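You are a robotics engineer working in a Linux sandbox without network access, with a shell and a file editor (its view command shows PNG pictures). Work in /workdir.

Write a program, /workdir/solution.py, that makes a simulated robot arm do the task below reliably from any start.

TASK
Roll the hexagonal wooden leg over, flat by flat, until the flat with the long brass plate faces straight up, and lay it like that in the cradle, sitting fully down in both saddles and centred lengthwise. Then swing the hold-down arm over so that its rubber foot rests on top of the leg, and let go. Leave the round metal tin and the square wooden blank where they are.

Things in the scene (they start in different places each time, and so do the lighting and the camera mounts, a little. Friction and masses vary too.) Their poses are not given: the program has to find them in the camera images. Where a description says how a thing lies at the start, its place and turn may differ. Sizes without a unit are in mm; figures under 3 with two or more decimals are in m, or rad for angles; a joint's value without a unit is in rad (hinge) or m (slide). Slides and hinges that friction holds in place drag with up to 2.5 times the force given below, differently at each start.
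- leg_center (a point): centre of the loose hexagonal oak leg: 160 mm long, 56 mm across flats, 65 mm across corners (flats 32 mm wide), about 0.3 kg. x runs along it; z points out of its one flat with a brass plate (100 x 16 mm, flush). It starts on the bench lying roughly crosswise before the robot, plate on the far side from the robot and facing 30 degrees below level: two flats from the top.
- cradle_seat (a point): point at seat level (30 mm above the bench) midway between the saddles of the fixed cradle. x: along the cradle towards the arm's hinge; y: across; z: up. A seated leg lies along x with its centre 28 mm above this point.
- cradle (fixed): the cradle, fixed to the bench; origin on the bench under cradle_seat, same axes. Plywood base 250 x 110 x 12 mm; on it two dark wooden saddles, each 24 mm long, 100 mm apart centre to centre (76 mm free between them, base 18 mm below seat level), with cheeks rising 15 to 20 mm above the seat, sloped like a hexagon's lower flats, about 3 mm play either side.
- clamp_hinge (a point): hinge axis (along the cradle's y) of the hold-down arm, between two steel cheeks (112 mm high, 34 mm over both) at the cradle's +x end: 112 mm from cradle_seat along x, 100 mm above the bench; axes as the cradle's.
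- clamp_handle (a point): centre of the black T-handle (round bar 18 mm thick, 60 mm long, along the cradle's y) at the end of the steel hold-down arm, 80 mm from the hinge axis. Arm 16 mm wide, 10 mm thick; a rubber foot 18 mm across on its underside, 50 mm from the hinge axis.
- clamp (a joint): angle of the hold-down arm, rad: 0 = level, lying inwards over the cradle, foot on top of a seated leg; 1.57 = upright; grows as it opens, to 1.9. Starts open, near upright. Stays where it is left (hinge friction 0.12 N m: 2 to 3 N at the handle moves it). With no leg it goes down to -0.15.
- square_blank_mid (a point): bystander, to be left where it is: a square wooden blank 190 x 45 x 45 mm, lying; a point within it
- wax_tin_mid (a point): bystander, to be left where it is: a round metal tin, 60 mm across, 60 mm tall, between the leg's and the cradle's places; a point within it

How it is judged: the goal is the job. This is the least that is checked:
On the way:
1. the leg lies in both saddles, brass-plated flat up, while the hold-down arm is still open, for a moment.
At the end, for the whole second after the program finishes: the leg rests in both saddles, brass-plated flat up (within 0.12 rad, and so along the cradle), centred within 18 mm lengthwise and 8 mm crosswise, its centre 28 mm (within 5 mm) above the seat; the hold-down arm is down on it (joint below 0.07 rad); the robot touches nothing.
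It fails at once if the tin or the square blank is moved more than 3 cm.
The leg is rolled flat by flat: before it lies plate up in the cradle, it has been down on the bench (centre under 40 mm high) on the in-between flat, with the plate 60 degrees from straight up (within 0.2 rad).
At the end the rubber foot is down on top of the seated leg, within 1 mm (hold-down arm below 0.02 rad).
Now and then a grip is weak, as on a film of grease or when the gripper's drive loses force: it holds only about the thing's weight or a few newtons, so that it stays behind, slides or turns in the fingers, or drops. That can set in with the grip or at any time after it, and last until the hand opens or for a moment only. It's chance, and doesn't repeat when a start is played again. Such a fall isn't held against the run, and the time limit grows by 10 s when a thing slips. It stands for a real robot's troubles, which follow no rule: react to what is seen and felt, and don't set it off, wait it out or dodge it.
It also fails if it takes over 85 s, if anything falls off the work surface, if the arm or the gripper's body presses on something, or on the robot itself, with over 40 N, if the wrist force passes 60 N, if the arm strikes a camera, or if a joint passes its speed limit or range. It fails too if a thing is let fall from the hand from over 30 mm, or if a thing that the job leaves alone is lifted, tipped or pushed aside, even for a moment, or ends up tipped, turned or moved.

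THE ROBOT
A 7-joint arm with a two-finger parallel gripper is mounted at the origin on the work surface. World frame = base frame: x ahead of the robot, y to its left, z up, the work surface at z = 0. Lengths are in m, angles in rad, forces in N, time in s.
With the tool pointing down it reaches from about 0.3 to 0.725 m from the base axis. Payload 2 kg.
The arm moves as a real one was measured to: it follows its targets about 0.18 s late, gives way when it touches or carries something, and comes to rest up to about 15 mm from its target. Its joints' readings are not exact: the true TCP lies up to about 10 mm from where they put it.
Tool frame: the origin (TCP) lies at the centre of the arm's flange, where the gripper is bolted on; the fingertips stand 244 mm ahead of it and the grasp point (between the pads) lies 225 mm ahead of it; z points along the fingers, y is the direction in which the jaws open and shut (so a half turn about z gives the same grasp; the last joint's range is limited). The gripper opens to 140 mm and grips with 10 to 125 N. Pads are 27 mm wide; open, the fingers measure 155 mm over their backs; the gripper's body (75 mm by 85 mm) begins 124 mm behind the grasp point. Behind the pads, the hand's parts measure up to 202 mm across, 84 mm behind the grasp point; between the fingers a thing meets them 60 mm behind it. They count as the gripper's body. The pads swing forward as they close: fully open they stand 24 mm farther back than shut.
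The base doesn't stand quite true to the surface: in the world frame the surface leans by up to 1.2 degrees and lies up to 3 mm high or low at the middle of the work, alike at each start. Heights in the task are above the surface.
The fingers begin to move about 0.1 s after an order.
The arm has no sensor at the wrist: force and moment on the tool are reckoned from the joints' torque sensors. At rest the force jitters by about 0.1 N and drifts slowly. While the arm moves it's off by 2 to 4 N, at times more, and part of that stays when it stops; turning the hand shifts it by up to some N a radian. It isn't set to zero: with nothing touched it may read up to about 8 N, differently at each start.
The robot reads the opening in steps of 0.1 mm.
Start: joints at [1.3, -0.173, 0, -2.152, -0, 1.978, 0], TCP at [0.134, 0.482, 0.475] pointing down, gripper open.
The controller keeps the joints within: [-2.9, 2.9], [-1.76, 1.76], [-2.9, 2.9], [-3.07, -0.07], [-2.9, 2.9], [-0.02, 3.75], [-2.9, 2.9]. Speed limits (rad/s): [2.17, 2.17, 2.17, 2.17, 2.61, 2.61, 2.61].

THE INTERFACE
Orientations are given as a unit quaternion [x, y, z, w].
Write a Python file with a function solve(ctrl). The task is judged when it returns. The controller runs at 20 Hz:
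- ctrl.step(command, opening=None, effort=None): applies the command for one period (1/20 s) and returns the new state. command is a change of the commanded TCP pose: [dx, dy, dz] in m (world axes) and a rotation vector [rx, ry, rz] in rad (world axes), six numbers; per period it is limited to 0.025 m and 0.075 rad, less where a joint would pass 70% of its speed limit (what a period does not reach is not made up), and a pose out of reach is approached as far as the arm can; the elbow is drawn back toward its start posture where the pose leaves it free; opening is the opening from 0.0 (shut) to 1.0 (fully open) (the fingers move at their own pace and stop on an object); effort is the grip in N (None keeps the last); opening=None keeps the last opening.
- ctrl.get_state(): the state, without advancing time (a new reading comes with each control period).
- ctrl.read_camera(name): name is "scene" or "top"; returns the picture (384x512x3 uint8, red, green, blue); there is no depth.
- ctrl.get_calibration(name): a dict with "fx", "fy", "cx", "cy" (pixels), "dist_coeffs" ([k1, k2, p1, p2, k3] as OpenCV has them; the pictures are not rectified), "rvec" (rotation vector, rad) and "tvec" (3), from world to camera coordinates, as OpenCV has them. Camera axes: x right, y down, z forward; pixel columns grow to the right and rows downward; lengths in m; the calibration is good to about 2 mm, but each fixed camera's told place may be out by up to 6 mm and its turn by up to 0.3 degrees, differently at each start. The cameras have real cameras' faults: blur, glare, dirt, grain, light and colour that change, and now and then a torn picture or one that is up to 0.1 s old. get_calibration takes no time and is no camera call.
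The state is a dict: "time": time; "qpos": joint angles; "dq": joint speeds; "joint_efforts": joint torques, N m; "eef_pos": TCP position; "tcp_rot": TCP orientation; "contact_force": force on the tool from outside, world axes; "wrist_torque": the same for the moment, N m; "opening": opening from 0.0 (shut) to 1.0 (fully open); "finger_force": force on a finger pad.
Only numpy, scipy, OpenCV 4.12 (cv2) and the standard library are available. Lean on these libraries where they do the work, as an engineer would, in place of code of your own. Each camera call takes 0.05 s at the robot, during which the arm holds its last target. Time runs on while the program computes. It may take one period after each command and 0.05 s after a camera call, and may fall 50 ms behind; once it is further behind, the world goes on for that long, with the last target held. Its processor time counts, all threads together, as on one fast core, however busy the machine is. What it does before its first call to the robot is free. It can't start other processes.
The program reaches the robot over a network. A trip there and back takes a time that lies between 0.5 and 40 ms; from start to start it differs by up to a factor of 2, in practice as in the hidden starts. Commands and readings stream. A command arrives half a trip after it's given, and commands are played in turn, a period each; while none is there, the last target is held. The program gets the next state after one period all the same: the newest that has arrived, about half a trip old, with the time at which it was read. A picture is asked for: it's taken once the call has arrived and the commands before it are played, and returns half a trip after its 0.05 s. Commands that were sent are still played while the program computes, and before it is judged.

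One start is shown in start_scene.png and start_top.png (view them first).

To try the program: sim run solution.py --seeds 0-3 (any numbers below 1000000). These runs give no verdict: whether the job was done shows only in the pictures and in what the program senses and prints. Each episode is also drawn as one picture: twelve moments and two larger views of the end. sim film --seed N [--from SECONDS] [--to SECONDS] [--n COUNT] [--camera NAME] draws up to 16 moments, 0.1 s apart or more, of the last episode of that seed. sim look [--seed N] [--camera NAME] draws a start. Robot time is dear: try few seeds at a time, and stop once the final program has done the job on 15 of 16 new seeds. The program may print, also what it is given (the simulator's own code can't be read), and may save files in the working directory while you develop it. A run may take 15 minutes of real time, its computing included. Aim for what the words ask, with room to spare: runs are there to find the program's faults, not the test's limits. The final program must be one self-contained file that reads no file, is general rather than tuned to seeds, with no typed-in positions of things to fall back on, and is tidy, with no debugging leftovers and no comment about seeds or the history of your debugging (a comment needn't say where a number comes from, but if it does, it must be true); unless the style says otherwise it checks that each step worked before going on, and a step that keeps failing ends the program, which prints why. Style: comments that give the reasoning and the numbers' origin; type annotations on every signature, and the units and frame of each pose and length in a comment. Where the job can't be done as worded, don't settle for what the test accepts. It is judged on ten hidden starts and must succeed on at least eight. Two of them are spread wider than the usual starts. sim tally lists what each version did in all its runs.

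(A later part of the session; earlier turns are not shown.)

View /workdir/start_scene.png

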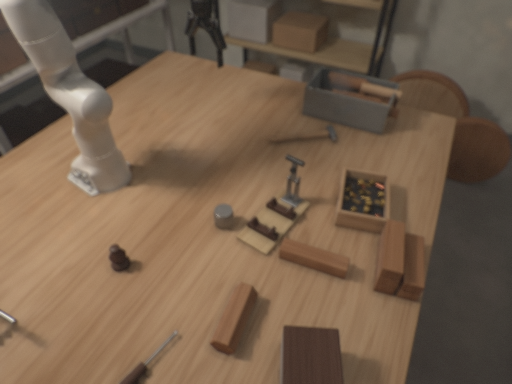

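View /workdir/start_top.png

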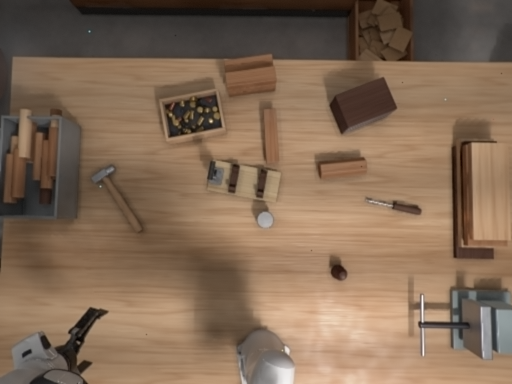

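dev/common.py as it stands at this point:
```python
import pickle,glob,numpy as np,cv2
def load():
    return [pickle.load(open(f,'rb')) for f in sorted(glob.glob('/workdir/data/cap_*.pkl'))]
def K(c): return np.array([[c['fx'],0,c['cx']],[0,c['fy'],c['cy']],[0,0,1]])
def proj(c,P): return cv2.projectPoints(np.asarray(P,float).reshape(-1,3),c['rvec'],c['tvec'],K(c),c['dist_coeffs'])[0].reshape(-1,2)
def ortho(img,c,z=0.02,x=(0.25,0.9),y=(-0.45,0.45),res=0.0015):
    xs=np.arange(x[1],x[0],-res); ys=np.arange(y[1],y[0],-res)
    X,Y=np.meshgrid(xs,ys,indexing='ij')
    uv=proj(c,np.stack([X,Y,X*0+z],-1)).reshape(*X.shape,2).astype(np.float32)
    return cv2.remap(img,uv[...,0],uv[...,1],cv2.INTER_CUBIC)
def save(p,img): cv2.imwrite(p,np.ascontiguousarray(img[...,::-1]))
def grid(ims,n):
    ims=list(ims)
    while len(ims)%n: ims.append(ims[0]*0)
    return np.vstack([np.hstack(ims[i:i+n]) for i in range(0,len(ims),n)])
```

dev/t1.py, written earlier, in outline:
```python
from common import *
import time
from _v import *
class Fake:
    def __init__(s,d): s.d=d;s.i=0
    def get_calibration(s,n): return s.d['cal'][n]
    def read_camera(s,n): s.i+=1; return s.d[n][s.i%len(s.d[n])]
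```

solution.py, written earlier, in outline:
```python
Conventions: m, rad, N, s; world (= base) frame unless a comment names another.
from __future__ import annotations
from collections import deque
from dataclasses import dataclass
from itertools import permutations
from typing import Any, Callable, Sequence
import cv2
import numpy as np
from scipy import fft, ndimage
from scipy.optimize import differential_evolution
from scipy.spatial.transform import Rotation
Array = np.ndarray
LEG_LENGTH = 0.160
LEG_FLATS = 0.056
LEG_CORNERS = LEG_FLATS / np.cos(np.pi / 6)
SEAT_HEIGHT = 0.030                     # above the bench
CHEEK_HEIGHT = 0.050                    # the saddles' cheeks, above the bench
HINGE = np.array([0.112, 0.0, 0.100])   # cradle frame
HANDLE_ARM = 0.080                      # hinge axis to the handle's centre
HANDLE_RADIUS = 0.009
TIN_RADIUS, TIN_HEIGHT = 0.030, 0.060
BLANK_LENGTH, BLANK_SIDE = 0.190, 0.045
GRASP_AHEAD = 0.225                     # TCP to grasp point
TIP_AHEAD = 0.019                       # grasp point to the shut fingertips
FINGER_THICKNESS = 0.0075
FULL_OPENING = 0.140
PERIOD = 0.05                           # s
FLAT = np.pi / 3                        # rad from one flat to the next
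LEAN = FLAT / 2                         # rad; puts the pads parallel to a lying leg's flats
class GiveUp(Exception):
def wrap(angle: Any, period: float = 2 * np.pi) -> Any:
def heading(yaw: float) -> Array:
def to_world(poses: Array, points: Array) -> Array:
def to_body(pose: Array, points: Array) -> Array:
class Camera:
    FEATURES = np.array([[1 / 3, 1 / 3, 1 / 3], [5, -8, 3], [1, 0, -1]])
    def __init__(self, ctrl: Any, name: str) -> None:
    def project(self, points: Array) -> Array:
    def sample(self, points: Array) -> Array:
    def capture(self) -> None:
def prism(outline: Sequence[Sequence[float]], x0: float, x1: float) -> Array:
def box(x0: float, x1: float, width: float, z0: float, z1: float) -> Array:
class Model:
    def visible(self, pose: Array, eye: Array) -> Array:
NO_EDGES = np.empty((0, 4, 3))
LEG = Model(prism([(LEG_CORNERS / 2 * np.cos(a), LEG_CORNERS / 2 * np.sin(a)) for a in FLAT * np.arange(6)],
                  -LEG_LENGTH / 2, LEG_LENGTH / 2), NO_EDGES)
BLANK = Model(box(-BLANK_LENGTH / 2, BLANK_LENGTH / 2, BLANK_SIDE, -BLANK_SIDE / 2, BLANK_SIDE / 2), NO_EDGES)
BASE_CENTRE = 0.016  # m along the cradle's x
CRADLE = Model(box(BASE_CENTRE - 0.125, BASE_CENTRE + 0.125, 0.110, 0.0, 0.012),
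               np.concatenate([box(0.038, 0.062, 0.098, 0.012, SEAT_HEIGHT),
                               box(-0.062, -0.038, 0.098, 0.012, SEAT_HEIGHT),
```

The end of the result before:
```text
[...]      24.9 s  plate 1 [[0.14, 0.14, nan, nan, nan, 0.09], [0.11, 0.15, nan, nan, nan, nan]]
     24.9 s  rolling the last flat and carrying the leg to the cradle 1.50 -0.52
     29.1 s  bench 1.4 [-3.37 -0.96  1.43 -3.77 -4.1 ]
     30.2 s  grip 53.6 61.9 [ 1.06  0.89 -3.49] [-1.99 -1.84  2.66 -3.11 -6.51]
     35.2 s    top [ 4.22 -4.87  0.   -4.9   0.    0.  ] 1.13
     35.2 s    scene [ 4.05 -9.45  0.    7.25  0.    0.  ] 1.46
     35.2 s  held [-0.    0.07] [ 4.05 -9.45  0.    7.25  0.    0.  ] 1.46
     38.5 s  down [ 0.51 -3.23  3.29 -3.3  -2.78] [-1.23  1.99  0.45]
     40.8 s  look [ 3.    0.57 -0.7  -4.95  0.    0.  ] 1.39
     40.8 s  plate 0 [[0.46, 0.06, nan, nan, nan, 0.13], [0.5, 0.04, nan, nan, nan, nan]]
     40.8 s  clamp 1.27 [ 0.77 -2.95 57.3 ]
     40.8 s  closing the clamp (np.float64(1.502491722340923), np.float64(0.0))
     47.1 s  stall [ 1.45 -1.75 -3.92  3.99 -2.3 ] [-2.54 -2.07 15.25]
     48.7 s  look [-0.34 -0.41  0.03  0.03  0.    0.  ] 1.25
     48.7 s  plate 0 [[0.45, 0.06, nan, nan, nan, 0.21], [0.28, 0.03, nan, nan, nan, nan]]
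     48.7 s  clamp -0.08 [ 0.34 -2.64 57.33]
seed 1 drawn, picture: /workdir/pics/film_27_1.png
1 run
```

View /workdir/pics/film_27_1.png

```bash
cd /workdir/dev; cat > show.py <<'E'
from common import *
import sys,importlib
sys.path.insert(0,'/workdir')
from solution import *
import t1
np.set_printoptions(precision=2,suppress=True,linewidth=200)
def runs(): return sorted(glob.glob('/workdir/data/run_*.pkl'))
def shots(r):
    out=[]
    for k in range(0,len(r['pics']),6):
        g=r['pics'][k:k+6]
        out.append((g[0][0],{n:[p[2] for p in g if p[1]==n] for n in('top','scene')},[f for f in r['fits'] if f[0]==k+6]))
    return out
def cams_for(r):
    d={'cal':r['cal']}; cams=[Camera(t1.Fake(d),n) for n in('top','scene')]
    for i,fr,fits in shots(r):
        d.update(fr)
        for c in cams: c.capture()
        for f in fits:
            for n,e in zip(f[1],f[2]): cams[n=='scene'].eye=e.copy()
        yield i,fr,fits,cams
if __name__=='__main__':
    ims=[]
    for f in [runs()[int(a)] for a in sys.argv[1:]]:
        r=pickle.load(open(f,'rb'))
        for i,fr,fits,cams in cams_for(r):
            L=[f for f in fits if f[3]=='LEG']
            if i==0 or not L: continue
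            p=L[-1][6]
            for c in cams:
                im=np.median(fr[c.name],0).astype(np.uint8)
                ims.append(np.vstack([t1.draw(c,im,[],p[:3],2,(120,90))] if len(sys.argv)>2 else [t1.draw(c,im,[],p[:3],3,(110,90)),t1.draw(c,im,[(LEG,p)],p[:3],3,(110,90))]))
    save('/workdir/pics/o1.png',grid(ims,8 if len(sys.argv)>2 else 5))
E
python3 show.py -1
cat > trace.py <<'E'
from show import *
r=pickle.load(open(runs()[int(sys.argv[1])],'rb'));a,b=float(sys.argv[2]),float(sys.argv[3]);n=int(sys.argv[4])
np.set_printoptions(precision=1)
for i,(s,tg,due,op,h) in enumerate(r['log']):
    if a<=s['time']<=b and i%n==0:
        A=Rotation.from_quat(s['tcp_rot']);g=s['eef_pos']+A.apply([0,0,.225])
        print(f"{s['time']:.2f}",tg*1000,(g-due[:3])*1000,(A*tool_turn(due).inv()).as_rotvec()*1000,'F',s['contact_force']-r['log'][0][0]['contact_force'],round(s['opening']*140,1),round(s['finger_force'],1),s['qpos'],round(max(abs(s['dq'])),1))
E
python3 trace.py -1 0 51 6
```

View /workdir/pics/o1.png

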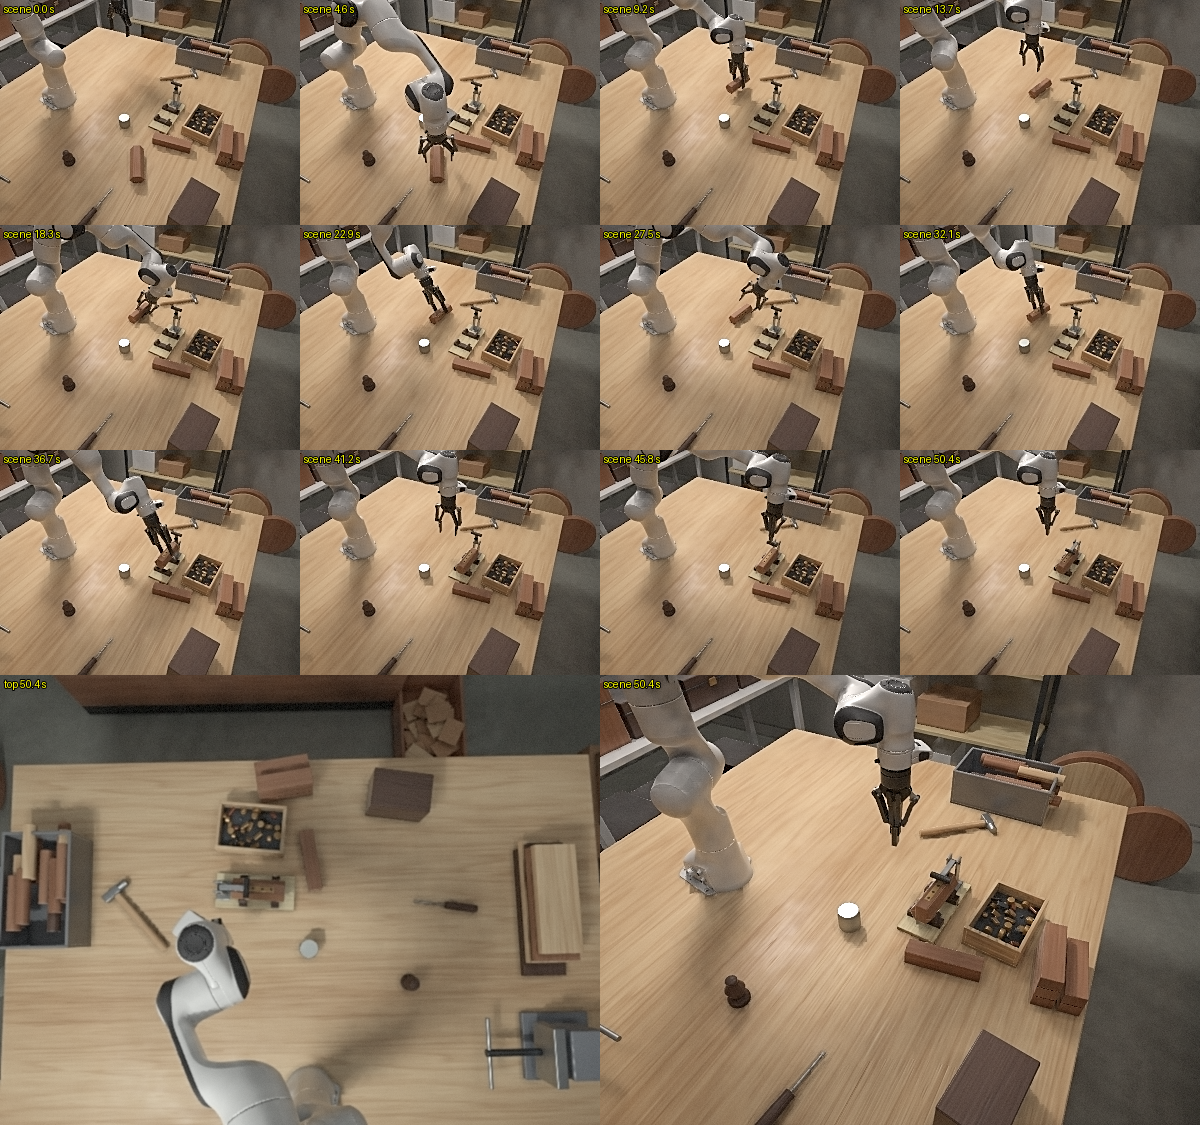

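```text
0.78 [ 133.9  482.2  250.9 1300.     0. ] [-0.  0.  0.] [ 1.5 -0.4  0. ] F [0. 0. 0.] 140.0 0.0 [ 1.3 -0.2  0.  -2.2 -0.   2.   0. ] 0.0
1.07 [ 159.3  446.   242.4 1341.8    0. ] [ 1.2  2.9 -0.4] [ -2.7   2.9 -10.1] F [-1.   3.4  0.7] 106.0 0.0 [ 1.3 -0.2 -0.  -2.2  0.   2.  -0. ] 0.3
1.38 [ 210.1  373.7  225.4 1425.4    0. ] [15.1 -3.  -2.3] [-25.1  11.2 -20.1] F [1.  1.1 0.1] 106.0 0.0 [ 1.2 -0.3 -0.1 -2.3 -0.   2.  -0.2] 0.8
1.68 [ 261.   301.4  208.5 1509.     0. ] [ 17.7 -14.3  -0.2] [-15.6  10.3 -12.3] F [1.7 1.4 0.5] 106.0 0.0 [ 1.2 -0.4 -0.2 -2.4 -0.1  2.  -0.4] 0.8
1.98 [ 311.9  229.   192.2 1592.8    0. ] [ 10.4 -17.6  -1.9] [-3.1  7.7  2.5] F [1.  1.5 0.3] 106.0 0.0 [ 1.1 -0.5 -0.3 -2.6 -0.2  2.1 -0.7] 0.9
2.27 [ 362.8  156.6  176.  1676.5    0. ] [  5.5 -16.3  -2.8] [ 9.   4.8 11.2] F [0.8 1.6 0.7] 106.0 0.0 [ 0.9 -0.5 -0.4 -2.6 -0.2  2.1 -1. ] 0.9
2.58 [ 413.7   84.2  159.7 1760.2    0. ] [ -3.2 -11.6  -1.1] [35.1 -4.  16.5] F [ 0.4  3.1 -0.1] 106.0 0.0 [ 0.8 -0.5 -0.5 -2.6 -0.3  2.2 -1.2] 1.0
2.88 [ 464.6   11.8  143.5 1844.     0. ] [ -4.7 -11.2  -3. ] [ 23.4 -14.3  23.9] F [ 1.7  2.9 -0.1] 106.0 0.0 [ 0.8 -0.4 -0.7 -2.5 -0.3  2.2 -1.5] 1.0
3.17 [ 515.5  -60.6  127.3 1927.7    0. ] [-1.1 -8.8 -1. ] [18.  -9.9 17.1] F [1.9 2.4 1.6] 106.0 0.0 [ 0.7 -0.1 -0.7 -2.4 -0.1  2.3 -1.9] 1.3
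3.48 [ 566.4 -133.1  111.  2011.4    0. ] [  6.9 -12.1   2.5] [ -1.9 -18.7  10.7] F [2.8 4.2 1.2] 106.0 0.0 [ 0.5  0.1 -0.7 -2.2  0.1  2.3 -2.2] 1.1
3.77 [ 607.8 -191.8   94.2 2079.4    0. ] [  7.9 -14.5   0.1] [-29.9  -9.6  14.3] F [2.4 2.1 0.2] 106.0 0.0 [ 0.3  0.4 -0.6 -1.9  0.2  2.2 -2.5] 0.8
4.08 [ 610.5 -195.7   89.7 2083.9    0. ] [  3.7  -9.1 -10.9] [-26.2  15.6  12.3] F [ 2.2  4.1 -1.5] 106.0 0.0 [ 0.2  0.5 -0.5 -1.8  0.3  2.2 -2.6] 0.3
4.38 [ 610.5 -195.7   61.2 2083.9    0. ] [ 4.9  3.3 -6.5] [ 3.2 15.9 14.9] F [1.1 2.9 0.1] 106.0 0.0 [ 0.1  0.5 -0.5 -1.8  0.3  2.2 -2.6] 0.2
4.67 [ 610.5 -195.7   27.8 2083.9    0. ] [ 6.4  2.  -2.3] [ 9.7 11.6 10.5] F [2.3 3.3 1.1] 106.0 0.0 [ 0.   0.5 -0.4 -1.8  0.3  2.3 -2.6] 0.3
4.97 [ 610.5 -195.7   20.4 2083.9    0. ] [ 4.9  1.5 -6.4] [12.3  6.   6.9] F [ 2.2  2.1 -0.5] 106.0 0.0 [ 0.   0.6 -0.3 -1.8  0.3  2.3 -2.6] 0.1
5.28 [ 610.5 -195.7    9.9 2083.9    0. ] [ 5.6  1.1 -1.5] [13.8 -0.2 15.9] F [1.3 4.7 4.8] 106.0 1.7 [-0.   0.6 -0.3 -1.8  0.2  2.3 -2.6] 0.1
5.58 [ 616.1 -194.8   25.9 2097.5   -6.8] [ 0.7  0.5 -1.7] [10.6  4.3 18.3] F [1.6 2.2 0.8] 106.0 0.0 [-0.1  0.6 -0.3 -1.8  0.2  2.3 -2.6] 0.1
5.88 [ 616.1 -194.8   28.6 2097.5   -6.8] [ 4.7  0.  -3.6] [ 4.6 -6.4 19.4] F [ 1.2  3.  -0.1] 95.4 0.0 [-0.1  0.5 -0.2 -1.8  0.2  2.3 -2.5] 0.1
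6.17 [ 616.1 -194.8   28.6 2097.5   -6.8] [ 4.5 -1.5 -3.2] [ 3.1 -6.7 17.6] F [ 1.5  3.1 -2. ] 62.7 35.8 [-0.1  0.5 -0.2 -1.8  0.2  2.3 -2.5] 0.1
6.47 [ 616.1 -194.8   28.6 2097.5   -6.8] [ 4.6 -1.1 -3.1] [ 3.7 -6.6 17.8] F [0.8 3.2 0.5] 61.7 60.7 [-0.1  0.5 -0.2 -1.8  0.2  2.4 -2.5] 0.1
6.78 [ 616.1 -194.8   47.3 2097.5   -6.8] [ 4.8 -1.  -4.1] [ 2.9 -6.6 16. ] F [ 1.   3.5 -3.6] 61.7 60.5 [-0.2  0.5 -0.2 -1.8  0.1  2.4 -2.5] 0.1
7.08 [ 606.6 -175.5  112.  2069.6   -6.6] [ 3.   1.9 -5.5] [ 1.8 -5.3  6.4] F [ 0.7  2.2 -4.9] 61.7 60.6 [-0.2  0.4 -0.2 -1.8  0.1  2.3 -2.5] 0.5
7.38 [ 568.1  -97.6  115.2 1956.9   -5.5] [ 7.6  7.2 12.2] [  9.5  -5.4 -10.4] F [ 3.5  0.1 -0.7] 61.7 60.6 [-0.1  0.3 -0.1 -1.9  0.1  2.2 -2.3] 0.9
7.67 [ 528.3  -16.9  115.2 1840.1   -4.3] [-3.3 23.  -0.9] [ 9.3 28.2 -7.4] F [ 2.2  2.4 -2.9] 61.7 60.6 [-0.   0.1 -0.1 -2.1  0.   2.3 -2. ] 1.0
7.97 [ 488.5   63.9  115.2 1723.4   -3.2] [-10.6  21.1  -2.7] [  2.4  25.6 -12.3] F [ 2.6  2.1 -2.4] 61.7 60.6 [ 0.1  0.   0.  -2.3  0.   2.3 -1.7] 0.9
8.28 [ 448.7  144.6  115.2 1606.7   -2. ] [-13.8  16.    0.4] [ -8.5  15.2 -13.7] F [ 1.9 -0.6 -2.3] 61.7 60.6 [ 0.1 -0.1  0.1 -2.4  0.   2.3 -1.4] 1.0
8.57 [ 408.8  225.3  115.2 1490.    -0.9] [-13.2   9.9   0.8] [-25.2   3.1 -10.7] F [ 1.5  0.1 -4.2] 61.7 60.6 [ 0.2 -0.1  0.2 -2.5  0.   2.3 -1.1] 1.0
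8.88 [ 379.3  285.    91.8 1403.5   -0. ] [-11.3   3.8   2.2] [-27.7 -14.9  -6.8] F [ 0.3  1.7 -1.4] 61.7 60.6 [ 0.3 -0.1  0.3 -2.5  0.   2.3 -0.8] 0.8
9.18 [ 378.1  287.5   46.2 1400.     0. ] [-9.6 -1.6  1.7] [ -0.6  -8.4 -16.1] F [ 0.7  1.4 -3.6] 61.7 60.6 [ 0.3 -0.   0.3 -2.5  0.   2.5 -0.7] 0.5
9.47 [ 378.1  287.5   46.  1400.     0. ] [-5.9 -8.8 -9.8] [  1.7  10.7 -23.5] F [ 1.7 -0.6 -3.6] 61.7 60.6 [ 0.4  0.1  0.3 -2.5 -0.   2.5 -0.7] 0.1
9.78 [ 378.1  287.5   44.3 1400.     0. ] [ 1.3  1.7 -1.2] [ 9.5 -8.4 -5.5] F [-1.8  0.3 -2.5] 61.7 60.6 [ 0.4  0.1  0.3 -2.5 -0.   2.5 -0.7] 0.1
10.07 [ 378.1  287.5   33.8 1400.     0. ] [1.8 2.5 4. ] [  5.7 -10.    2.5] F [ 1.5  0.1 -2. ] 61.7 60.6 [ 0.4  0.1  0.2 -2.5 -0.   2.5 -0.7] 0.1
10.38 [ 378.1  287.5   23.3 1400.     0. ] [ 0.2 -0.2  3.3] [-1.1 -0.7  5.2] F [ 1.3  0.4 -1.8] 61.7 60.6 [ 0.4  0.1  0.2 -2.5 -0.   2.6 -0.7] 0.1
10.68 [ 378.1  287.5   12.8 1400.     0. ] [0.5 0.1 1.7] [-1.1  0.7  5.3] F [ 0.2 -0.4  0.1] 61.7 60.9 [ 0.5  0.1  0.2 -2.5 -0.   2.6 -0.7] 0.1
10.97 [ 380.3  288.6   20.7 1404.8   -3.8] [1.5 1.2 0.3] [ 3.7 -5.1  0.4] F [1.3 1.  0.8] 66.7 0.0 [ 0.5  0.1  0.2 -2.5 -0.   2.6 -0.7] 0.1
11.28 [ 380.3  288.6   20.7 1404.8   -3.8] [4.1 3.3 2.2] [  5.6 -10.5   1.6] F [ 0.2 -0.7 -0.2] 95.0 0.0 [ 0.5  0.1  0.1 -2.5 -0.   2.6 -0.7] 0.1
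11.57 [ 380.2  288.6   42.3 1404.8   -3.8] [5.3 3.5 0.7] [  4.3 -12.2   1.8] F [ 1.3  0.2 -2.1] 95.0 0.0 [ 0.5  0.1  0.1 -2.5 -0.   2.6 -0.7] 0.1
11.88 [ 380.1  288.6   80.2 1404.8   -3.8] [9.8 1.6 1.4] [-10.7 -17.6   1.4] F [ 2.   1.2 -0.5] 95.0 0.0 [ 0.5  0.   0.1 -2.4 -0.   2.5 -0.7] 0.4
12.18 [ 371.1  292.8   93.5 1425.    -3.4] [6.2 1.  8.2] [-10.9 -19.1  -4.6] F [ 2.1  0.7 -1.3] 95.0 0.0 [ 0.5 -0.   0.1 -2.4 -0.   2.4 -0.7] 0.1
12.47 [ 308.6  321.9  136.9 1564.6   -0.8] [1.5 8.9 4. ] [-12.9   2.4  -1.3] F [ 2.8  1.1 -0.8] 95.0 0.0 [ 0.6 -0.1  0.1 -2.4  0.   2.3 -0.7] 0.5
12.78 [ 290.7  330.3  150.  1604.8    0. ] [-5.3 11.8 11.9] [-3.7 -6.  -1.1] F [0.2 2.1 0.3] 95.0 0.0 [ 0.7 -0.2  0.2 -2.5  0.   2.2 -0.8] 0.3
13.43 [ 297.2  327.7  148.2 1594.4   25. ] [-2.2 -2.   5.8] [-7.  -3.2 -6.5] F [0.9 2.1 0.8] 94.0 0.0 [ 0.7 -0.3  0.1 -2.5  0.   2.2 -0.8] 0.1
13.72 [ 352.8  305.2  133.7 1504.9  240. ] [ -8.6 -12.5   5.7] [  7.3   5.  -18. ] F [-1.2  2.2 -1.2] 94.0 0.0 [ 0.7 -0.2  0.  -2.4  0.1  2.2 -0.9] 0.7
14.03 [ 412.5  281.   118.4 1408.9  470.7] [ -0.1 -14.6   6.7] [  7.8  16.1 -30.7] F [ 0.7  0.7 -1.3] 94.0 0.0 [ 0.6  0.1 -0.1 -2.1  0.2  1.9 -1. ] 1.3
14.32 [ 426.2  275.5  112.5 1386.8  523.6] [ 7.8 -9.2 -8.9] [ -3.7  16.7 -13.7] F [ 3.4 -0.5 -2.2] 94.0 0.0 [ 0.5  0.4 -0.1 -1.8  0.3  1.7 -1.1] 0.5
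14.62 [ 426.2  275.5  112.5 1386.8  523.6] [ 4.8  6.5 -7.7] [ 1.5 13.4 19.1] F [ 1.9  1.6 -1.9] 94.0 0.0 [ 0.5  0.4 -0.1 -1.7  0.3  1.7 -1.1] 0.1
14.93 [ 426.2  275.5  112.5 1386.8  523.6] [ 6.3 10.3  3.9] [14.5  0.2 22.7] F [ 0.3  2.  -0.6] 94.0 0.0 [ 0.5  0.4 -0.1 -1.7  0.3  1.7 -1.1] 0.1
15.22 [ 426.2  275.5  112.5 1386.8  523.6] [3.6 1.4 5.3] [15.   8.1  6.8] F [ 2.   1.1 -3.2] 94.0 0.0 [ 0.4  0.4 -0.  -1.8  0.3  1.7 -1.1] 0.1
15.53 [ 422.5  276.2  106.  1386.8  523.6] [-4.2  0.2  1.4] [10.5 17.2 -1.1] F [ 2.   0.7 -1.7] 94.0 0.0 [ 0.4  0.4 -0.  -1.8  0.3  1.7 -1.1] 0.1
15.82 [ 405.5  279.3   76.1 1386.8  523.6] [-4.5  2.  -2.5] [ 6.9  9.2 -3.2] F [ 1.3  0.9 -1.2] 94.0 0.0 [ 0.4  0.4 -0.  -1.9  0.3  1.8 -1.1] 0.3
16.12 [ 392.7  281.7   53.5 1386.8  523.6] [-5.7 -0.5 -3.5] [-1.   4.5 -2.7] F [ 2.6  0.4 -2.2] 94.0 0.0 [ 0.4  0.4  0.  -1.9  0.3  1.9 -1.1] 0.2
16.43 [ 389.7  282.3   48.2 1386.8  523.6] [-4.2 -1.4 -0.7] [-2.9  0.3 -2. ] F [ 2.4 -1.  -0.7] 94.0 0.0 [ 0.4  0.4  0.  -2.   0.3  1.9 -1.1] 0.1
16.73 [ 384.5  283.2   39.1 1386.8  523.6] [-3.  -1.3  1.5] [-3.3 -3.8 -0.7] F [ 1.   0.5 -0.5] 94.0 0.0 [ 0.4  0.4  0.  -2.   0.3  1.9 -1.1] 0.1
17.02 [ 379.4  284.2   30.  1386.8  523.6] [-3.1 -1.9  1.9] [-4.9 -5.3  0.4] F [ 1.9 -0.5 -0.3] 94.0 0.0 [ 0.4  0.4  0.  -2.   0.3  2.  -1.1] 0.1
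17.32 [ 378.3  281.7   34.8 1387.4  517.3] [0.2 0.  0.1] [-3.2  0.1 -1.5] F [1.4 1.1 1.3] 94.0 1.1 [ 0.4  0.4  0.  -2.   0.3  2.  -1.1] 0.0
17.62 [ 379.9  281.5   37.6 1387.4  517.3] [-0.9  0.2 -2. ] [-1.6  0.8 -2.8] F [ 1.1  1.5 -0.4] 94.0 0.3 [ 0.4  0.4  0.  -2.   0.3  2.  -1.1] 0.0
17.93 [ 379.9  281.5   37.6 1387.4  517.3] [-1.1  0.  -3. ] [-0.6  1.  -4.5] F [ 3.4  1.6 -1. ] 67.1 0.1 [ 0.4  0.4  0.  -2.   0.3  2.  -1.1] 0.0
18.23 [ 379.9  281.5   37.6 1387.4  517.3] [-0.3  0.1 -2.6] [ 1.1 -2.  -6.1] F [ 1.4 -1.8 -0.7] 53.6 62.0 [ 0.4  0.4  0.1 -2.   0.3  2.  -1.1] 0.0
18.52 [ 379.9  281.5   41.4 1387.4  517.3] [-0.4  0.3 -2.6] [ 1.9 -1.6 -6.1] F [ 1.4 -0.9 -2.8] 53.6 61.9 [ 0.4  0.4  0.1 -2.   0.3  2.  -1.1] 0.0
18.82 [ 379.9  281.5   55.6 1387.4  517.3] [ 1.   2.  -8.7] [ 6.7 -7.8 -4.1] F [ 2.4  0.1 -4.2] 53.6 61.8 [ 0.4  0.4  0.1 -2.   0.3  2.  -1.1] 0.1
19.12 [ 379.4  281.5   55.5 1387.4  467.3] [ 2.2  2.6 -3.4] [  9.5 -11.1  -1.9] F [ 2.2 -0.  -5. ] 53.6 61.8 [ 0.4  0.4  0.1 -2.   0.3  1.9 -1.1] 0.1
19.43 [ 377.2  282.    54.9 1387.4  237.3] [ 8.6  3.  -2.4] [-1.6 -9.4 -1. ] F [ 2.  -0.  -3.9] 53.6 61.7 [ 0.4  0.3  0.1 -2.1  0.2  2.1 -1. ] 0.8
19.73 [ 374.8  282.5   54.4 1387.4   -2.7] [1.5 6.2 1.3] [-18.5 -19.7   5.1] F [ 1.6  1.7 -4.2] 53.6 61.7 [ 0.5  0.1  0.1 -2.4  0.1  2.4 -0.8] 0.9
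20.02 [ 372.5  282.9   53.8 1387.4 -242.7] [-3.6 -2.7  1.5] [-32.7 -32.4   3.5] F [ 0.2  0.9 -1.1] 53.6 61.7 [ 0.5 -0.   0.2 -2.6 -0.2  2.6 -0.5] 1.5
20.32 [ 370.2  283.4   53.2 1387.4 -472.9] [-10.3  -3.3   0.1] [-24.9 -23.4   7.4] F [-0.1  1.6 -2.1] 53.6 61.7 [ 0.5 -0.1  0.3 -2.7 -0.7  2.7  0. ] 1.8
20.62 [ 369.7  283.5   53.1 1387.4 -523.6] [-12.7  -2.7  -2.2] [ 7.6 13.3 -2.1] F [-1.3 -0.9 -1.4] 53.6 61.7 [ 0.5 -0.1  0.3 -2.7 -1.1  2.7  0.4] 0.4
20.93 [ 369.7  283.5   53.1 1387.4 -523.6] [-8.2 -4.9 -0.8] [ 15.   11.6 -10.3] F [-1.8  1.6 -1.7] 53.6 61.7 [ 0.4 -0.1  0.3 -2.7 -1.1  2.7  0.4] 0.1
21.23 [ 369.7  283.5   53.1 1387.4 -523.6] [ 0.7 -6.4  4.3] [ 5.5 -7.5 -6.4] F [-0.7  0.6 -1.6] 53.6 61.7 [ 0.5 -0.1  0.3 -2.7 -1.1  2.7  0.4] 0.1
21.52 [ 369.7  283.5   53.1 1387.4 -523.6] [ 2.2 -1.1  4.2] [ 0.9 -9.2  0.4] F [ 0.2  1.2 -1. ] 53.6 61.7 [ 0.5 -0.1  0.3 -2.7 -1.1  2.7  0.4] 0.1
21.82 [ 369.7  283.5   46.1 1387.4 -523.6] [ 0.2  1.2 -0.3] [-1.5 -1.6  2.9] F [-0.7  2.1 -0.2] 53.6 61.7 [ 0.5 -0.1  0.3 -2.7 -1.2  2.7  0.5] 0.2
22.12 [ 369.7  283.5   35.6 1387.4 -523.6] [-0.2 -0.4 -1.3] [-4.7 -0.5  1.8] F [-0.9  0.5 -1.7] 53.6 61.7 [ 0.5 -0.   0.3 -2.7 -1.2  2.7  0.5] 0.2
22.43 [ 369.7  283.5   25.1 1387.4 -523.6] [4.7 2.7 7.3] [  4.5 -16.6   0.2] F [-2.6  0.1  4.7] 53.6 62.3 [ 0.6 -0.   0.2 -2.7 -1.3  2.7  0.6] 0.2
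22.73 [ 375.1  286.6   38.6 1387.6 -541.5] [3.2 2.3 1.5] [  9.3 -13.    0.8] F [-0.7  1.5  1.2] 64.4 0.0 [ 0.6 -0.   0.2 -2.7 -1.3  2.7  0.6] 0.1
23.02 [ 374.8  286.7   39.2 1387.6 -541.5] [5.2 4.1 3.6] [  7.9 -19.3   2. ] F [-1.5  2.3  2.2] 82.0 0.0 [ 0.6 -0.   0.2 -2.7 -1.3  2.7  0.6] 0.1
23.32 [ 354.4  290.4   73.6 1387.6 -541.5] [ 5.   7.9 -2.8] [ 10.2  -5.9 -14.1] F [-1.8 -0.1 -1.9] 82.0 0.0 [ 0.6 -0.   0.2 -2.7 -1.2  2.7  0.5] 0.7
23.62 [ 344.7  292.2   90.  1387.6 -541.5] [10.1 16.3  3.3] [ 11.  -13.7 -11.9] F [-1.1  0.8  2.3] 82.0 0.0 [ 0.7 -0.1  0.2 -2.7 -1.   2.6  0.4] 0.4
23.93 [ 344.8  303.6  116.1 1406.3 -490.8] [3.5 5.2 4.7] [-0.8 -4.9 -5.7] F [-0.3  1.1 -0.3] 82.0 0.0 [ 0.7 -0.2  0.2 -2.7 -0.9  2.6  0.3] 0.8
24.23 [ 338.7  346.   123.5 1491.4 -260.6] [-5.3 -4.2  6.5] [ 8.6 15.5 -6.6] F [-0.9  0.8  1.3] 82.0 0.0 [ 0.8 -0.3  0.1 -2.7 -0.6  2.5 -0.1] 1.5
24.52 [ 296.1  335.4  145.8 1573.6  -37.9] [ -5.3 -10.5   7.3] [-7.4 20.1 -4.4] F [1.9 0.7 0.6] 82.0 0.0 [ 0.9 -0.2 -0.  -2.6 -0.2  2.4 -0.5] 1.1
24.82 [ 288.1  332.6  150.  1587.6    0. ] [ 1.5 -3.8  0.7] [-11.5   1.    9.6] F [ 1.9  1.6 -0. ] 82.0 0.0 [ 0.9 -0.2 -0.1 -2.5 -0.1  2.3 -0.7] 0.2
25.52 [ 301.7  326.8  145.9 1567.1   50. ] [-0.  -2.  -0.2] [-6.2 -0.4 15.8] F [ 1.3  1.5 -0.1] 94.0 0.0 [ 1.  -0.2 -0.1 -2.5 -0.   2.2 -0.7] 0.2
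25.82 [ 364.4  300.2  129.7 1472.6  280. ] [-5.4 -7.7  8.4] [ 14.1  22.8 -10.2] F [-0.   3.   0.4] 94.0 0.0 [ 0.9 -0.1 -0.2 -2.4  0.1  2.1 -0.9] 0.9
26.12 [ 423.3  275.2  113.  1383.7  496.3] [  5.3 -11.6   7.7] [ 10.4  23.3 -28.9] F [0.8 0.9 0.2] 94.0 0.0 [ 0.7  0.2 -0.3 -2.   0.3  1.9 -1.1] 1.3
26.43 [ 430.8  272.   106.3 1372.6  523.6] [  9.9  -7.4 -10.4] [-9.3 14.3 -3.8] F [ 3.3 -0.9 -1.7] 94.0 0.0 [ 0.6  0.4 -0.3 -1.8  0.4  1.7 -1.2] 0.4
26.73 [ 430.8  272.   106.3 1372.6  523.6] [ 4.3 10.3 -7.2] [ 5.9 10.1 27.3] F [ 1.8 -0.  -2.7] 94.0 0.0 [ 0.6  0.5 -0.2 -1.7  0.4  1.7 -1.2] 0.1
27.02 [ 430.8  272.   106.3 1372.6  523.6] [ 7.6 10.8  5.3] [26.4  0.6 18.1] F [ 2.7  1.8 -1.3] 94.0 0.0 [ 0.6  0.4 -0.2 -1.7  0.4  1.7 -1.2] 0.1
27.32 [ 430.8  272.   106.3 1372.6  523.6] [0.7 0.9 5.7] [16.8 14.9 -1.6] F [ 2.3  0.3 -0.7] 94.0 0.0 [ 0.5  0.4 -0.2 -1.8  0.4  1.7 -1.1] 0.1
27.62 [ 424.7  273.3   95.6 1372.6  523.6] [-4.7 -0.5  0.4] [ 1.3 13.  -2.6] F [ 2.7  0.5 -0.6] 94.0 0.0 [ 0.5  0.4 -0.1 -1.8  0.3  1.7 -1.1] 0.2
27.93 [ 407.2  276.8   64.8 1372.6  523.6] [-4.8  0.7 -3.5] [-1.8  5.5 -2.8] F [ 1.1  0.9 -0.9] 94.0 0.0 [ 0.5  0.4 -0.1 -1.9  0.3  1.8 -1.1] 0.3
28.23 [ 397.   278.8   46.7 1372.6  523.6] [-6.2 -0.9 -3.1] [-7.3  1.5 -0.6] F [ 2.9 -0.8 -3.3] 94.0 0.0 [ 0.5  0.4 -0.1 -1.9  0.3  1.9 -1.1] 0.2
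28.52 [ 393.5  279.5   40.5 1372.6  523.6] [-3.7 -1.4  0.2] [-3.7 -1.  -3.1] F [ 1.6  0.4 -1.4] 94.0 0.0 [ 0.5  0.4 -0.  -2.   0.3  1.9 -1.1] 0.1
28.82 [ 388.4  280.6   31.4 1372.6  523.6] [-3.  -1.4  2.3] [-1.1 -2.8 -4. ] F [ 1.7  0.8 -1.7] 94.0 0.0 [ 0.5  0.4 -0.  -2.   0.3  1.9 -1.1] 0.1
29.12 [ 385.9  279.4   34.1 1369.3  518.9] [-0.1 -0.   0.2] [ 1.4  0.7 -1.1] F [2.9 1.2 4.4] 94.0 3.0 [ 0.5  0.4 -0.  -2.   0.3  2.  -1.1] 0.0
29.43 [ 387.7  279.1   37.3 1369.3  518.9] [-0.7  0.  -0.7] [ 3.7  1.9 -2.1] F [ 1.7  1.  -0.2] 94.0 0.5 [ 0.4  0.4 -0.  -2.   0.3  2.  -1.1] 0.0
29.73 [ 387.9  279.    37.5 1369.3  518.9] [-2.1  0.  -2.6] [ 3.5  2.3 -0.3] F [ 2.   0.6 -1.3] 78.1 0.0 [ 0.4  0.4  0.  -2.   0.3  2.  -1.1] 0.0
30.02 [ 387.9  279.    37.5 1369.3  518.9] [-0.6 -0.2 -1.9] [ 3.9 -2.1 -0.5] F [ 1.1 -0.6 -3.9] 53.6 61.7 [ 0.4  0.4  0.  -2.   0.3  2.  -1.1] 0.0
30.32 [ 387.9  279.    37.9 1369.3  518.9] [-0.8 -0.5 -2.2] [ 2.6 -2.4  0.6] F [ 0.7  0.9 -3.6] 53.6 61.9 [ 0.4  0.4  0.  -2.   0.3  2.  -1.1] 0.0
30.62 [ 387.9  279.    54.  1369.3  518.9] [-0.2 -0.2 -7. ] [ 1.3 -5.  -0.1] F [ 1.3  0.2 -5.8] 53.6 61.8 [ 0.4  0.4  0.  -2.   0.3  2.  -1.1] 0.1
30.93 [ 387.8  279.1   55.5 1369.3  508.9] [ 1.6  0.8 -5.9] [  2.6 -13.   -1.9] F [ 2.1  0.1 -5.2] 53.6 61.8 [ 0.4  0.4  0.  -2.   0.3  1.9 -1.1] 0.1
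31.23 [ 385.8  279.3   55.1 1369.3  318.9] [ 7.7  0.8 -2.6] [ -3.8 -10.2  -2.2] F [ 2.4 -0.4 -4.3] 53.6 61.8 [ 0.4  0.3  0.  -2.   0.3  2.  -1.1] 0.7
31.52 [ 383.3  279.7   54.6 1369.3   78.9] [6.  5.9 0.2] [-16.3 -17.1   2.3] F [ 1.2  1.3 -3.5] 53.6 61.7 [ 0.5  0.2  0.1 -2.3  0.2  2.3 -0.9] 0.9
31.82 [ 380.8  280.1   54.1 1369.3 -161.1] [-2.2  0.4  1.8] [-30.7 -28.1   2.8] F [ 1.   1.1 -0.8] 53.6 61.7 [ 0.5  0.   0.1 -2.5 -0.1  2.5 -0.6] 1.2
32.12 [ 378.3  280.4   53.6 1369.3 -401.1] [-7.7 -3.8  0.7] [-31.4 -32.6   6. ] F [-0.3  1.2 -2.3] 53.5 61.7 [ 0.5 -0.1  0.2 -2.7 -0.6  2.7 -0.2] 1.8
32.42 [ 377.1  280.6   53.4 1369.3 -523.4] [-13.1  -2.6  -2.2] [-4.3  2.1  3.7] F [-1.5  2.2 -0.6] 53.5 61.7 [ 0.5 -0.1  0.3 -2.7 -1.   2.7  0.3] 0.9
32.73 [ 377.1  280.6   72.1 1369.3 -523.6] [-10.4  -2.3  -1.9] [ 19.1  19.7 -10.1] F [-2.1  0.7 -2.2] 53.5 61.7 [ 0.5 -0.1  0.3 -2.7 -1.1  2.7  0.4] 0.1
33.02 [ 399.5  256.2  125.2 1384.4 -523.6] [ 5.4 -2.5  0.7] [ 23.   -1.5 -31.7] F [-2.5  2.4 -2.1] 53.5 61.7 [ 0.5 -0.2  0.3 -2.7 -0.9  2.7  0.2] 0.9
33.33 [ 459.9  190.5  126.  1425.2 -523.6] [15.7 -9.1 15.1] [ 10.2 -21.8 -30.5] F [-1.4  1.9 -0.3] 53.5 61.4 [ 0.5 -0.3  0.1 -2.7 -0.9  2.7 -0. ] 0.8
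33.62 [ 523.1  129.6  126.  1465.9 -523.6] [  4.8 -20.4   7.7] [  9.8  -4.6 -21.8] F [-1.2 -0.5 -1.5] 53.0 68.1 [ 0.4 -0.3 -0.1 -2.7 -0.9  2.9 -0.3] 0.9
33.92 [ 600.5  121.2  120.4 1498.2 -523.6] [ -6.  -13.5   5.5] [ 4.1 -2.4 -0.6] F [-1.1  0.4 -0.3] 53.0 68.1 [ 0.3 -0.1 -0.2 -2.6 -0.8  3.  -0.5] 0.8
34.23 [ 611.6  121.4  108.7 1502.5 -523.6] [-2.2 -0.7 -2.5] [-4.5  3.9 11.3] F [ 1.2  1.2 -1.9] 53.0 68.1 [ 0.3  0.1 -0.2 -2.4 -0.8  3.  -0.6] 0.4
34.52 [ 611.6  121.4  108.7 1502.5 -523.6] [ 1.9  2.1 -9. ] [-6.8  8.9 14.1] F [-1.3  1.1 -1.1] 53.0 68.1 [ 0.3  0.1 -0.2 -2.4 -0.8  3.  -0.6] 0.0
34.83 [ 611.6  121.4  108.7 1502.5 -523.6] [ 5.8  2.9 -3.9] [-5.1 -0.1 14.1] F [ 0.5  0.9 -2.7] 53.0 68.1 [ 0.3  0.1 -0.2 -2.4 -0.8  3.  -0.6] 0.0
35.12 [ 611.6  121.4  108.7 1502.5 -523.6] [7.9 2.7 2. ] [-2.4 -9.1 12.8] F [-0.7  3.1 -1.3] 53.0 68.1 [ 0.3  0.1 -0.2 -2.4 -0.8  3.  -0.6] 0.0
35.77 [ 610.9  130.7  108.6 1500.5 -523.6] [7.2 1.5 3. ] [-1.  -9.7 10.1] F [-1.4  1.  -0.8] 53.0 68.1 [ 0.3  0.1 -0.2 -2.4 -0.8  3.  -0.6] 0.1
36.08 [ 609.2  155.4  108.6 1495.3 -523.6] [-1.3  1.7 -0.8] [10.9  4.4 -0.1] F [-0.   1.9 -2.6] 53.0 68.1 [ 0.3  0.1 -0.1 -2.4 -0.8  3.  -0.5] 0.2
36.38 [ 609.2  155.7  108.6 1495.2 -523.6] [-6.7  3.4 -1.7] [10.8  8.7 -0.4] F [-0.6  1.3 -1.4] 53.0 68.1 [ 0.4  0.1 -0.1 -2.4 -0.8  3.  -0.5] 0.1
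36.67 [ 609.2  155.7  108.6 1495.2 -523.6] [-4.5  1.   0.4] [ 1.9  3.5 -1.4] F [-0.9 -0.1 -2. ] 53.0 68.1 [ 0.4  0.1 -0.1 -2.4 -0.8  3.  -0.5] 0.0
36.98 [ 609.2  155.7  108.6 1495.2 -523.6] [-1.  -0.5  3.3] [-1.4 -2.8 -1.6] F [-0.8  0.6 -0.9] 53.0 68.1 [ 0.4  0.1 -0.1 -2.4 -0.8  2.9 -0.5] 0.0
37.27 [ 609.2  155.7  107.5 1495.2 -523.6] [-0.5 -1.5  3.5] [-2.  -3.4 -2.5] F [-0.5  1.  -1.8] 53.0 68.1 [ 0.4  0.1 -0.1 -2.4 -0.8  2.9 -0.5] 0.0
37.58 [ 609.2  155.7   91.7 1495.2 -523.6] [-2.7 -5.   2.6] [-13.3   0.1  -5.2] F [-0.6  1.5 -1.6] 53.0 68.1 [ 0.4  0.1 -0.1 -2.4 -0.9  3.  -0.4] 0.3
37.88 [ 609.2  155.7   87.1 1495.2 -523.6] [-2.1 -5.9 -1.7] [-11.    5.8  -7.3] F [-0.9  1.8 -1.4] 53.0 68.1 [ 0.4  0.2 -0.1 -2.4 -0.9  3.  -0.4] 0.1
38.17 [ 609.2  155.7   76.6 1495.2 -523.6] [-0.6 -4.9 -0.4] [-7.8  1.4 -5.5] F [-0.3  1.4 -0.6] 53.0 68.1 [ 0.4  0.2 -0.2 -2.4 -1.   3.  -0.4] 0.2
38.48 [ 609.2  155.7   66.1 1495.2 -523.6] [-0.7 -3.6 -0.9] [-5.8  1.  -4.1] F [-6.1 -1.2 13.8] 53.1 69.8 [ 0.4  0.2 -0.2 -2.4 -1.   3.  -0.3] 0.2
38.77 [ 608.5  152.    71.7 1491.1 -523. ] [ 4.7 -0.4  2. ] [-3.7 -9.6 -0.8] F [-0.7  1.6  1.6] 69.8 0.0 [ 0.4  0.2 -0.2 -2.4 -1.   3.  -0.3] 0.0
39.08 [ 607.2  152.1   74.  1491.1 -523. ] [ 7.  -0.6  4. ] [ -2.9 -13.8  -1.7] F [-0.3  0.9  1.8] 82.0 0.0 [ 0.4  0.2 -0.2 -2.4 -1.   3.  -0.3] 0.0
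39.38 [ 584.2  154.   114.  1491.1 -523. ] [17.3  4.5  2.7] [ 13.3 -23.9 -10.7] F [-0.6  1.6  0.5] 82.0 0.6 [ 0.4  0.2 -0.2 -2.4 -1.   3.  -0.3] 0.5
39.67 [ 578.6  154.4  124.6 1491.1 -523. ] [15.5  6.8 10. ] [ 11.1 -27.6 -11.7] F [-2.3  1.2  2.5] 82.0 0.0 [ 0.4  0.  -0.2 -2.4 -0.9  2.9 -0.4] 0.3
39.98 [ 558.5  166.7  147.1 1528.5 -425.1] [2.2 0.3 3.6] [  4.7   7.1 -13.7] F [ 0.1 -0.1  0. ] 82.0 0.0 [ 0.4 -0.  -0.1 -2.5 -0.7  2.9 -0.6] 1.5
40.27 [ 509.5  196.6  148.8 1619.7 -186.6] [-14.4  -3.7  -0.4] [ -8.3  37.6 -11.8] F [ 0.8  0.9 -0.4] 82.0 0.0 [ 0.5 -0.1 -0.1 -2.5 -0.3  2.6 -1. ] 1.1
40.58 [ 472.7  219.1  150.  1688.2   -7.5] [-20.9  -2.2   6.7] [-8.1 25.5  9.6] F [1.7 1.9 1. ] 82.0 0.0 [ 0.5 -0.1 -0.1 -2.3 -0.1  2.3 -1.2] 0.7
41.23 [ 471.2  220.   150.  1691.1    0. ] [-6.1 -0.6  2.8] [-4.6  1.9 19. ] F [1.8 1.4 1.3] 82.0 0.0 [ 0.5 -0.  -0.1 -2.3 -0.   2.2 -1.3] 0.0
41.52 [ 483.7  243.9  173.6 1667.3    0. ] [-3.2  0.4  4.6] [-0.4 -4.1 20.9] F [ 0.9  1.5 -1.9] 24.2 0.0 [ 0.5 -0.  -0.1 -2.2 -0.   2.2 -1.3] 0.3
41.83 [ 529.7  310.1  197.3 1592.     0. ] [-0.1  3.7 13.4] [ 14.  -14.3  28.5] F [-0.1  1.  -0.5] 0.0 0.0 [ 0.6  0.1 -0.  -2.   0.   2.1 -1.2] 1.0
42.12 [ 606.4  324.6  229.3 1520.6    0. ] [1.9 5.6 8. ] [ 6.  -5.9 15.7] F [-0.4  3.   1.2] 0.0 0.0 [ 0.6  0.3 -0.  -1.7  0.   2.  -1.1] 1.4
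42.42 [ 626.8  327.   237.7 1502.5    0. ] [ 3.8 -0.7 -3.9] [-2.7  7.   5.4] F [1.5 1.3 1.3] 0.0 0.0 [ 0.5  0.5 -0.1 -1.3  0.   1.8 -1. ] 0.7
42.73 [ 626.8  327.   230.2 1502.5    0. ] [ 6.6  2.3 -4.2] [-3.7  5.9  0.8] F [ 0.7  0.3 -0.6] 0.0 0.0 [ 0.5  0.5 -0.1 -1.2  0.   1.8 -1. ] 0.0
43.02 [ 626.7  325.9  196.9 1502.5    0. ] [6.4 3.9 1.4] [-5.2 10.3 -0.5] F [0.5 0.9 1.9] 0.0 0.0 [ 0.5  0.6 -0.1 -1.2  0.   1.8 -1. ] 0.3
43.33 [ 624.9  299.2  190.4 1502.5    0. ] [ 8.8  5.1 -7.1] [ -5.6  10.4 -12.6] F [ 2.3  1.7 -1.4] 0.0 0.0 [ 0.5  0.6 -0.1 -1.3  0.   1.9 -1. ] 0.3
43.62 [ 622.5  263.6  189.2 1502.5    0. ] [ 9.5  0.1 -2.7] [ -0.5   7.1 -35.5] F [1.  0.4 0.2] 0.0 0.0 [ 0.5  0.5 -0.1 -1.4  0.   1.9 -1.1] 0.4
43.92 [ 620.3  232.6  174.7 1502.5    0. ] [ 4.3 -2.6  2.8] [  4.9   2.4 -23.3] F [0.5 2.1 2.9] -0.0 1.3 [ 0.4  0.4 -0.1 -1.6  0.   2.  -1.1] 0.4
44.23 [ 619.9  225.6  169.4 1502.5    0. ] [3.4 3.5 6.3] [ 11.2 -11.7  -8.9] F [1.8 2.6 3.6] 0.0 1.6 [ 0.4  0.4 -0.1 -1.6  0.   2.  -1.2] 0.1
44.52 [ 619.9  226.1  190.9 1502.5    0. ] [1.8 3.4 1.9] [ 11.2 -11.1  -3.5] F [ 2.   1.  -1.4] 0.0 0.4 [ 0.4  0.4 -0.1 -1.7  0.   2.  -1.2] 0.1
44.83 [ 620.1  228.6  204.3 1502.5    0. ] [-9.1 -1.8 -5.6] [ 7.9  4.3 -3.1] F [ 1.1  0.2 -0.1] 0.0 0.0 [ 0.4  0.3 -0.1 -1.7  0.   2.  -1.2] 0.1
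45.12 [ 619.5  220.8  199.2 1502.5    0. ] [-10.2  -2.3  -2.8] [ 8.9  3.6 -2.5] F [ 0.9  0.8 -0.2] 0.0 0.0 [ 0.4  0.3 -0.1 -1.7  0.   2.  -1.2] 0.0
45.42 [ 618.2  201.6  181.  1502.5    0. ] [-5.7 -2.4  2.9] [ 5.9 11.  -3.6] F [1.  2.1 0.9] 0.0 0.0 [ 0.4  0.3 -0.1 -1.7  0.   2.  -1.2] 0.1
45.73 [ 617.4  189.3  157.6 1502.5    0. ] [-5.1 -5.1  6.7] [-2.7 20.2 -3.7] F [-1.8 -2.9  7. ] -0.0 2.9 [ 0.3  0.3 -0.1 -1.7  0.   2.  -1.2] 0.2
46.02 [ 617.2  186.5  148.9 1502.5    0. ] [ -4.6 -10.2   2.8] [-12.7  16.2  -2.4] F [-2.2 -3.1  2.6] -0.0 1.9 [ 0.3  0.3 -0.1 -1.7  0.   2.1 -1.2] 0.2
46.33 [ 617.2  186.5  138.4 1502.5    0. ] [-0.7 -6.2 -1.7] [-9.2  4.4  0.6] F [-0.3 -1.2  5.2] -0.0 1.4 [ 0.3  0.3 -0.  -1.8  0.   2.1 -1.2] 0.1
46.62 [ 617.2  186.5  127.9 1502.5    0. ] [ 1.1 -3.9 -2.1] [-7.4 -0.7  3.3] F [-0.9 -2.4  3.1] -0.0 1.2 [ 0.3  0.4 -0.  -1.8  0.   2.1 -1.2] 0.1
46.92 [ 617.2  186.5  117.4 1502.5    0. ] [ 1.4 -3.4  5.4] [-7.2 -1.6  3.9] F [-1.  -1.8 11.7] -0.0 5.3 [ 0.3  0.4 -0.  -1.8  0.   2.1 -1.2] 0.0
47.23 [ 618.5  183.2  131.8 1506.4   -2.2] [ 0.2 -0.1  0.4] [-6.3 -0.3 -0.4] F [-3.  -1.5  7.4] -0.0 3.4 [ 0.3  0.4 -0.  -1.8  0.   2.1 -1.2] 0.0
47.52 [ 618.5  183.2  166.9 1506.4   -2.2] [ 2.4  2.9 -9.8] [ -0.7 -10.4   2.7] F [ 0.8  0.1 -1.6] -0.0 0.0 [ 0.3  0.4 -0.  -1.8  0.   2.1 -1.2] 0.1
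47.83 [ 609.4  185.4  169.1 1518.8   -2. ] [ 2.5  3.6 -4.8] [  4.4 -18.7   3.9] F [1.9 0.1 1.1] -0.0 0.0 [ 0.3  0.3 -0.  -1.8  0.   2.1 -1.2] 0.1
48.12 [ 531.2  204.9  169.  1625.    -0.9] [ 4.4  7.9 -3. ] [ 6.9  8.7 11.6] F [3.4 0.5 0.5] 0.0 0.0 [ 0.3  0.2  0.  -1.8  0.   2.1 -1.2] 0.7
48.42 [ 472.5  219.6  154.6 1704.7   -0. ] [-4.7 13.9  2.2] [ 2.1 22.5 13.4] F [0.1 2.4 0.4] -0.0 0.0 [ 0.4  0.1  0.1 -2.1  0.   2.1 -1.3] 0.8
48.73 [ 471.2  219.9  150.  1706.4    0. ] [-11.4   2.2  -0.4] [ 1.5 10.9  2.9] F [0.9 2.  0.1] 0.0 0.0 [ 0.4 -0.   0.1 -2.3  0.   2.2 -1.3] 0.2
```

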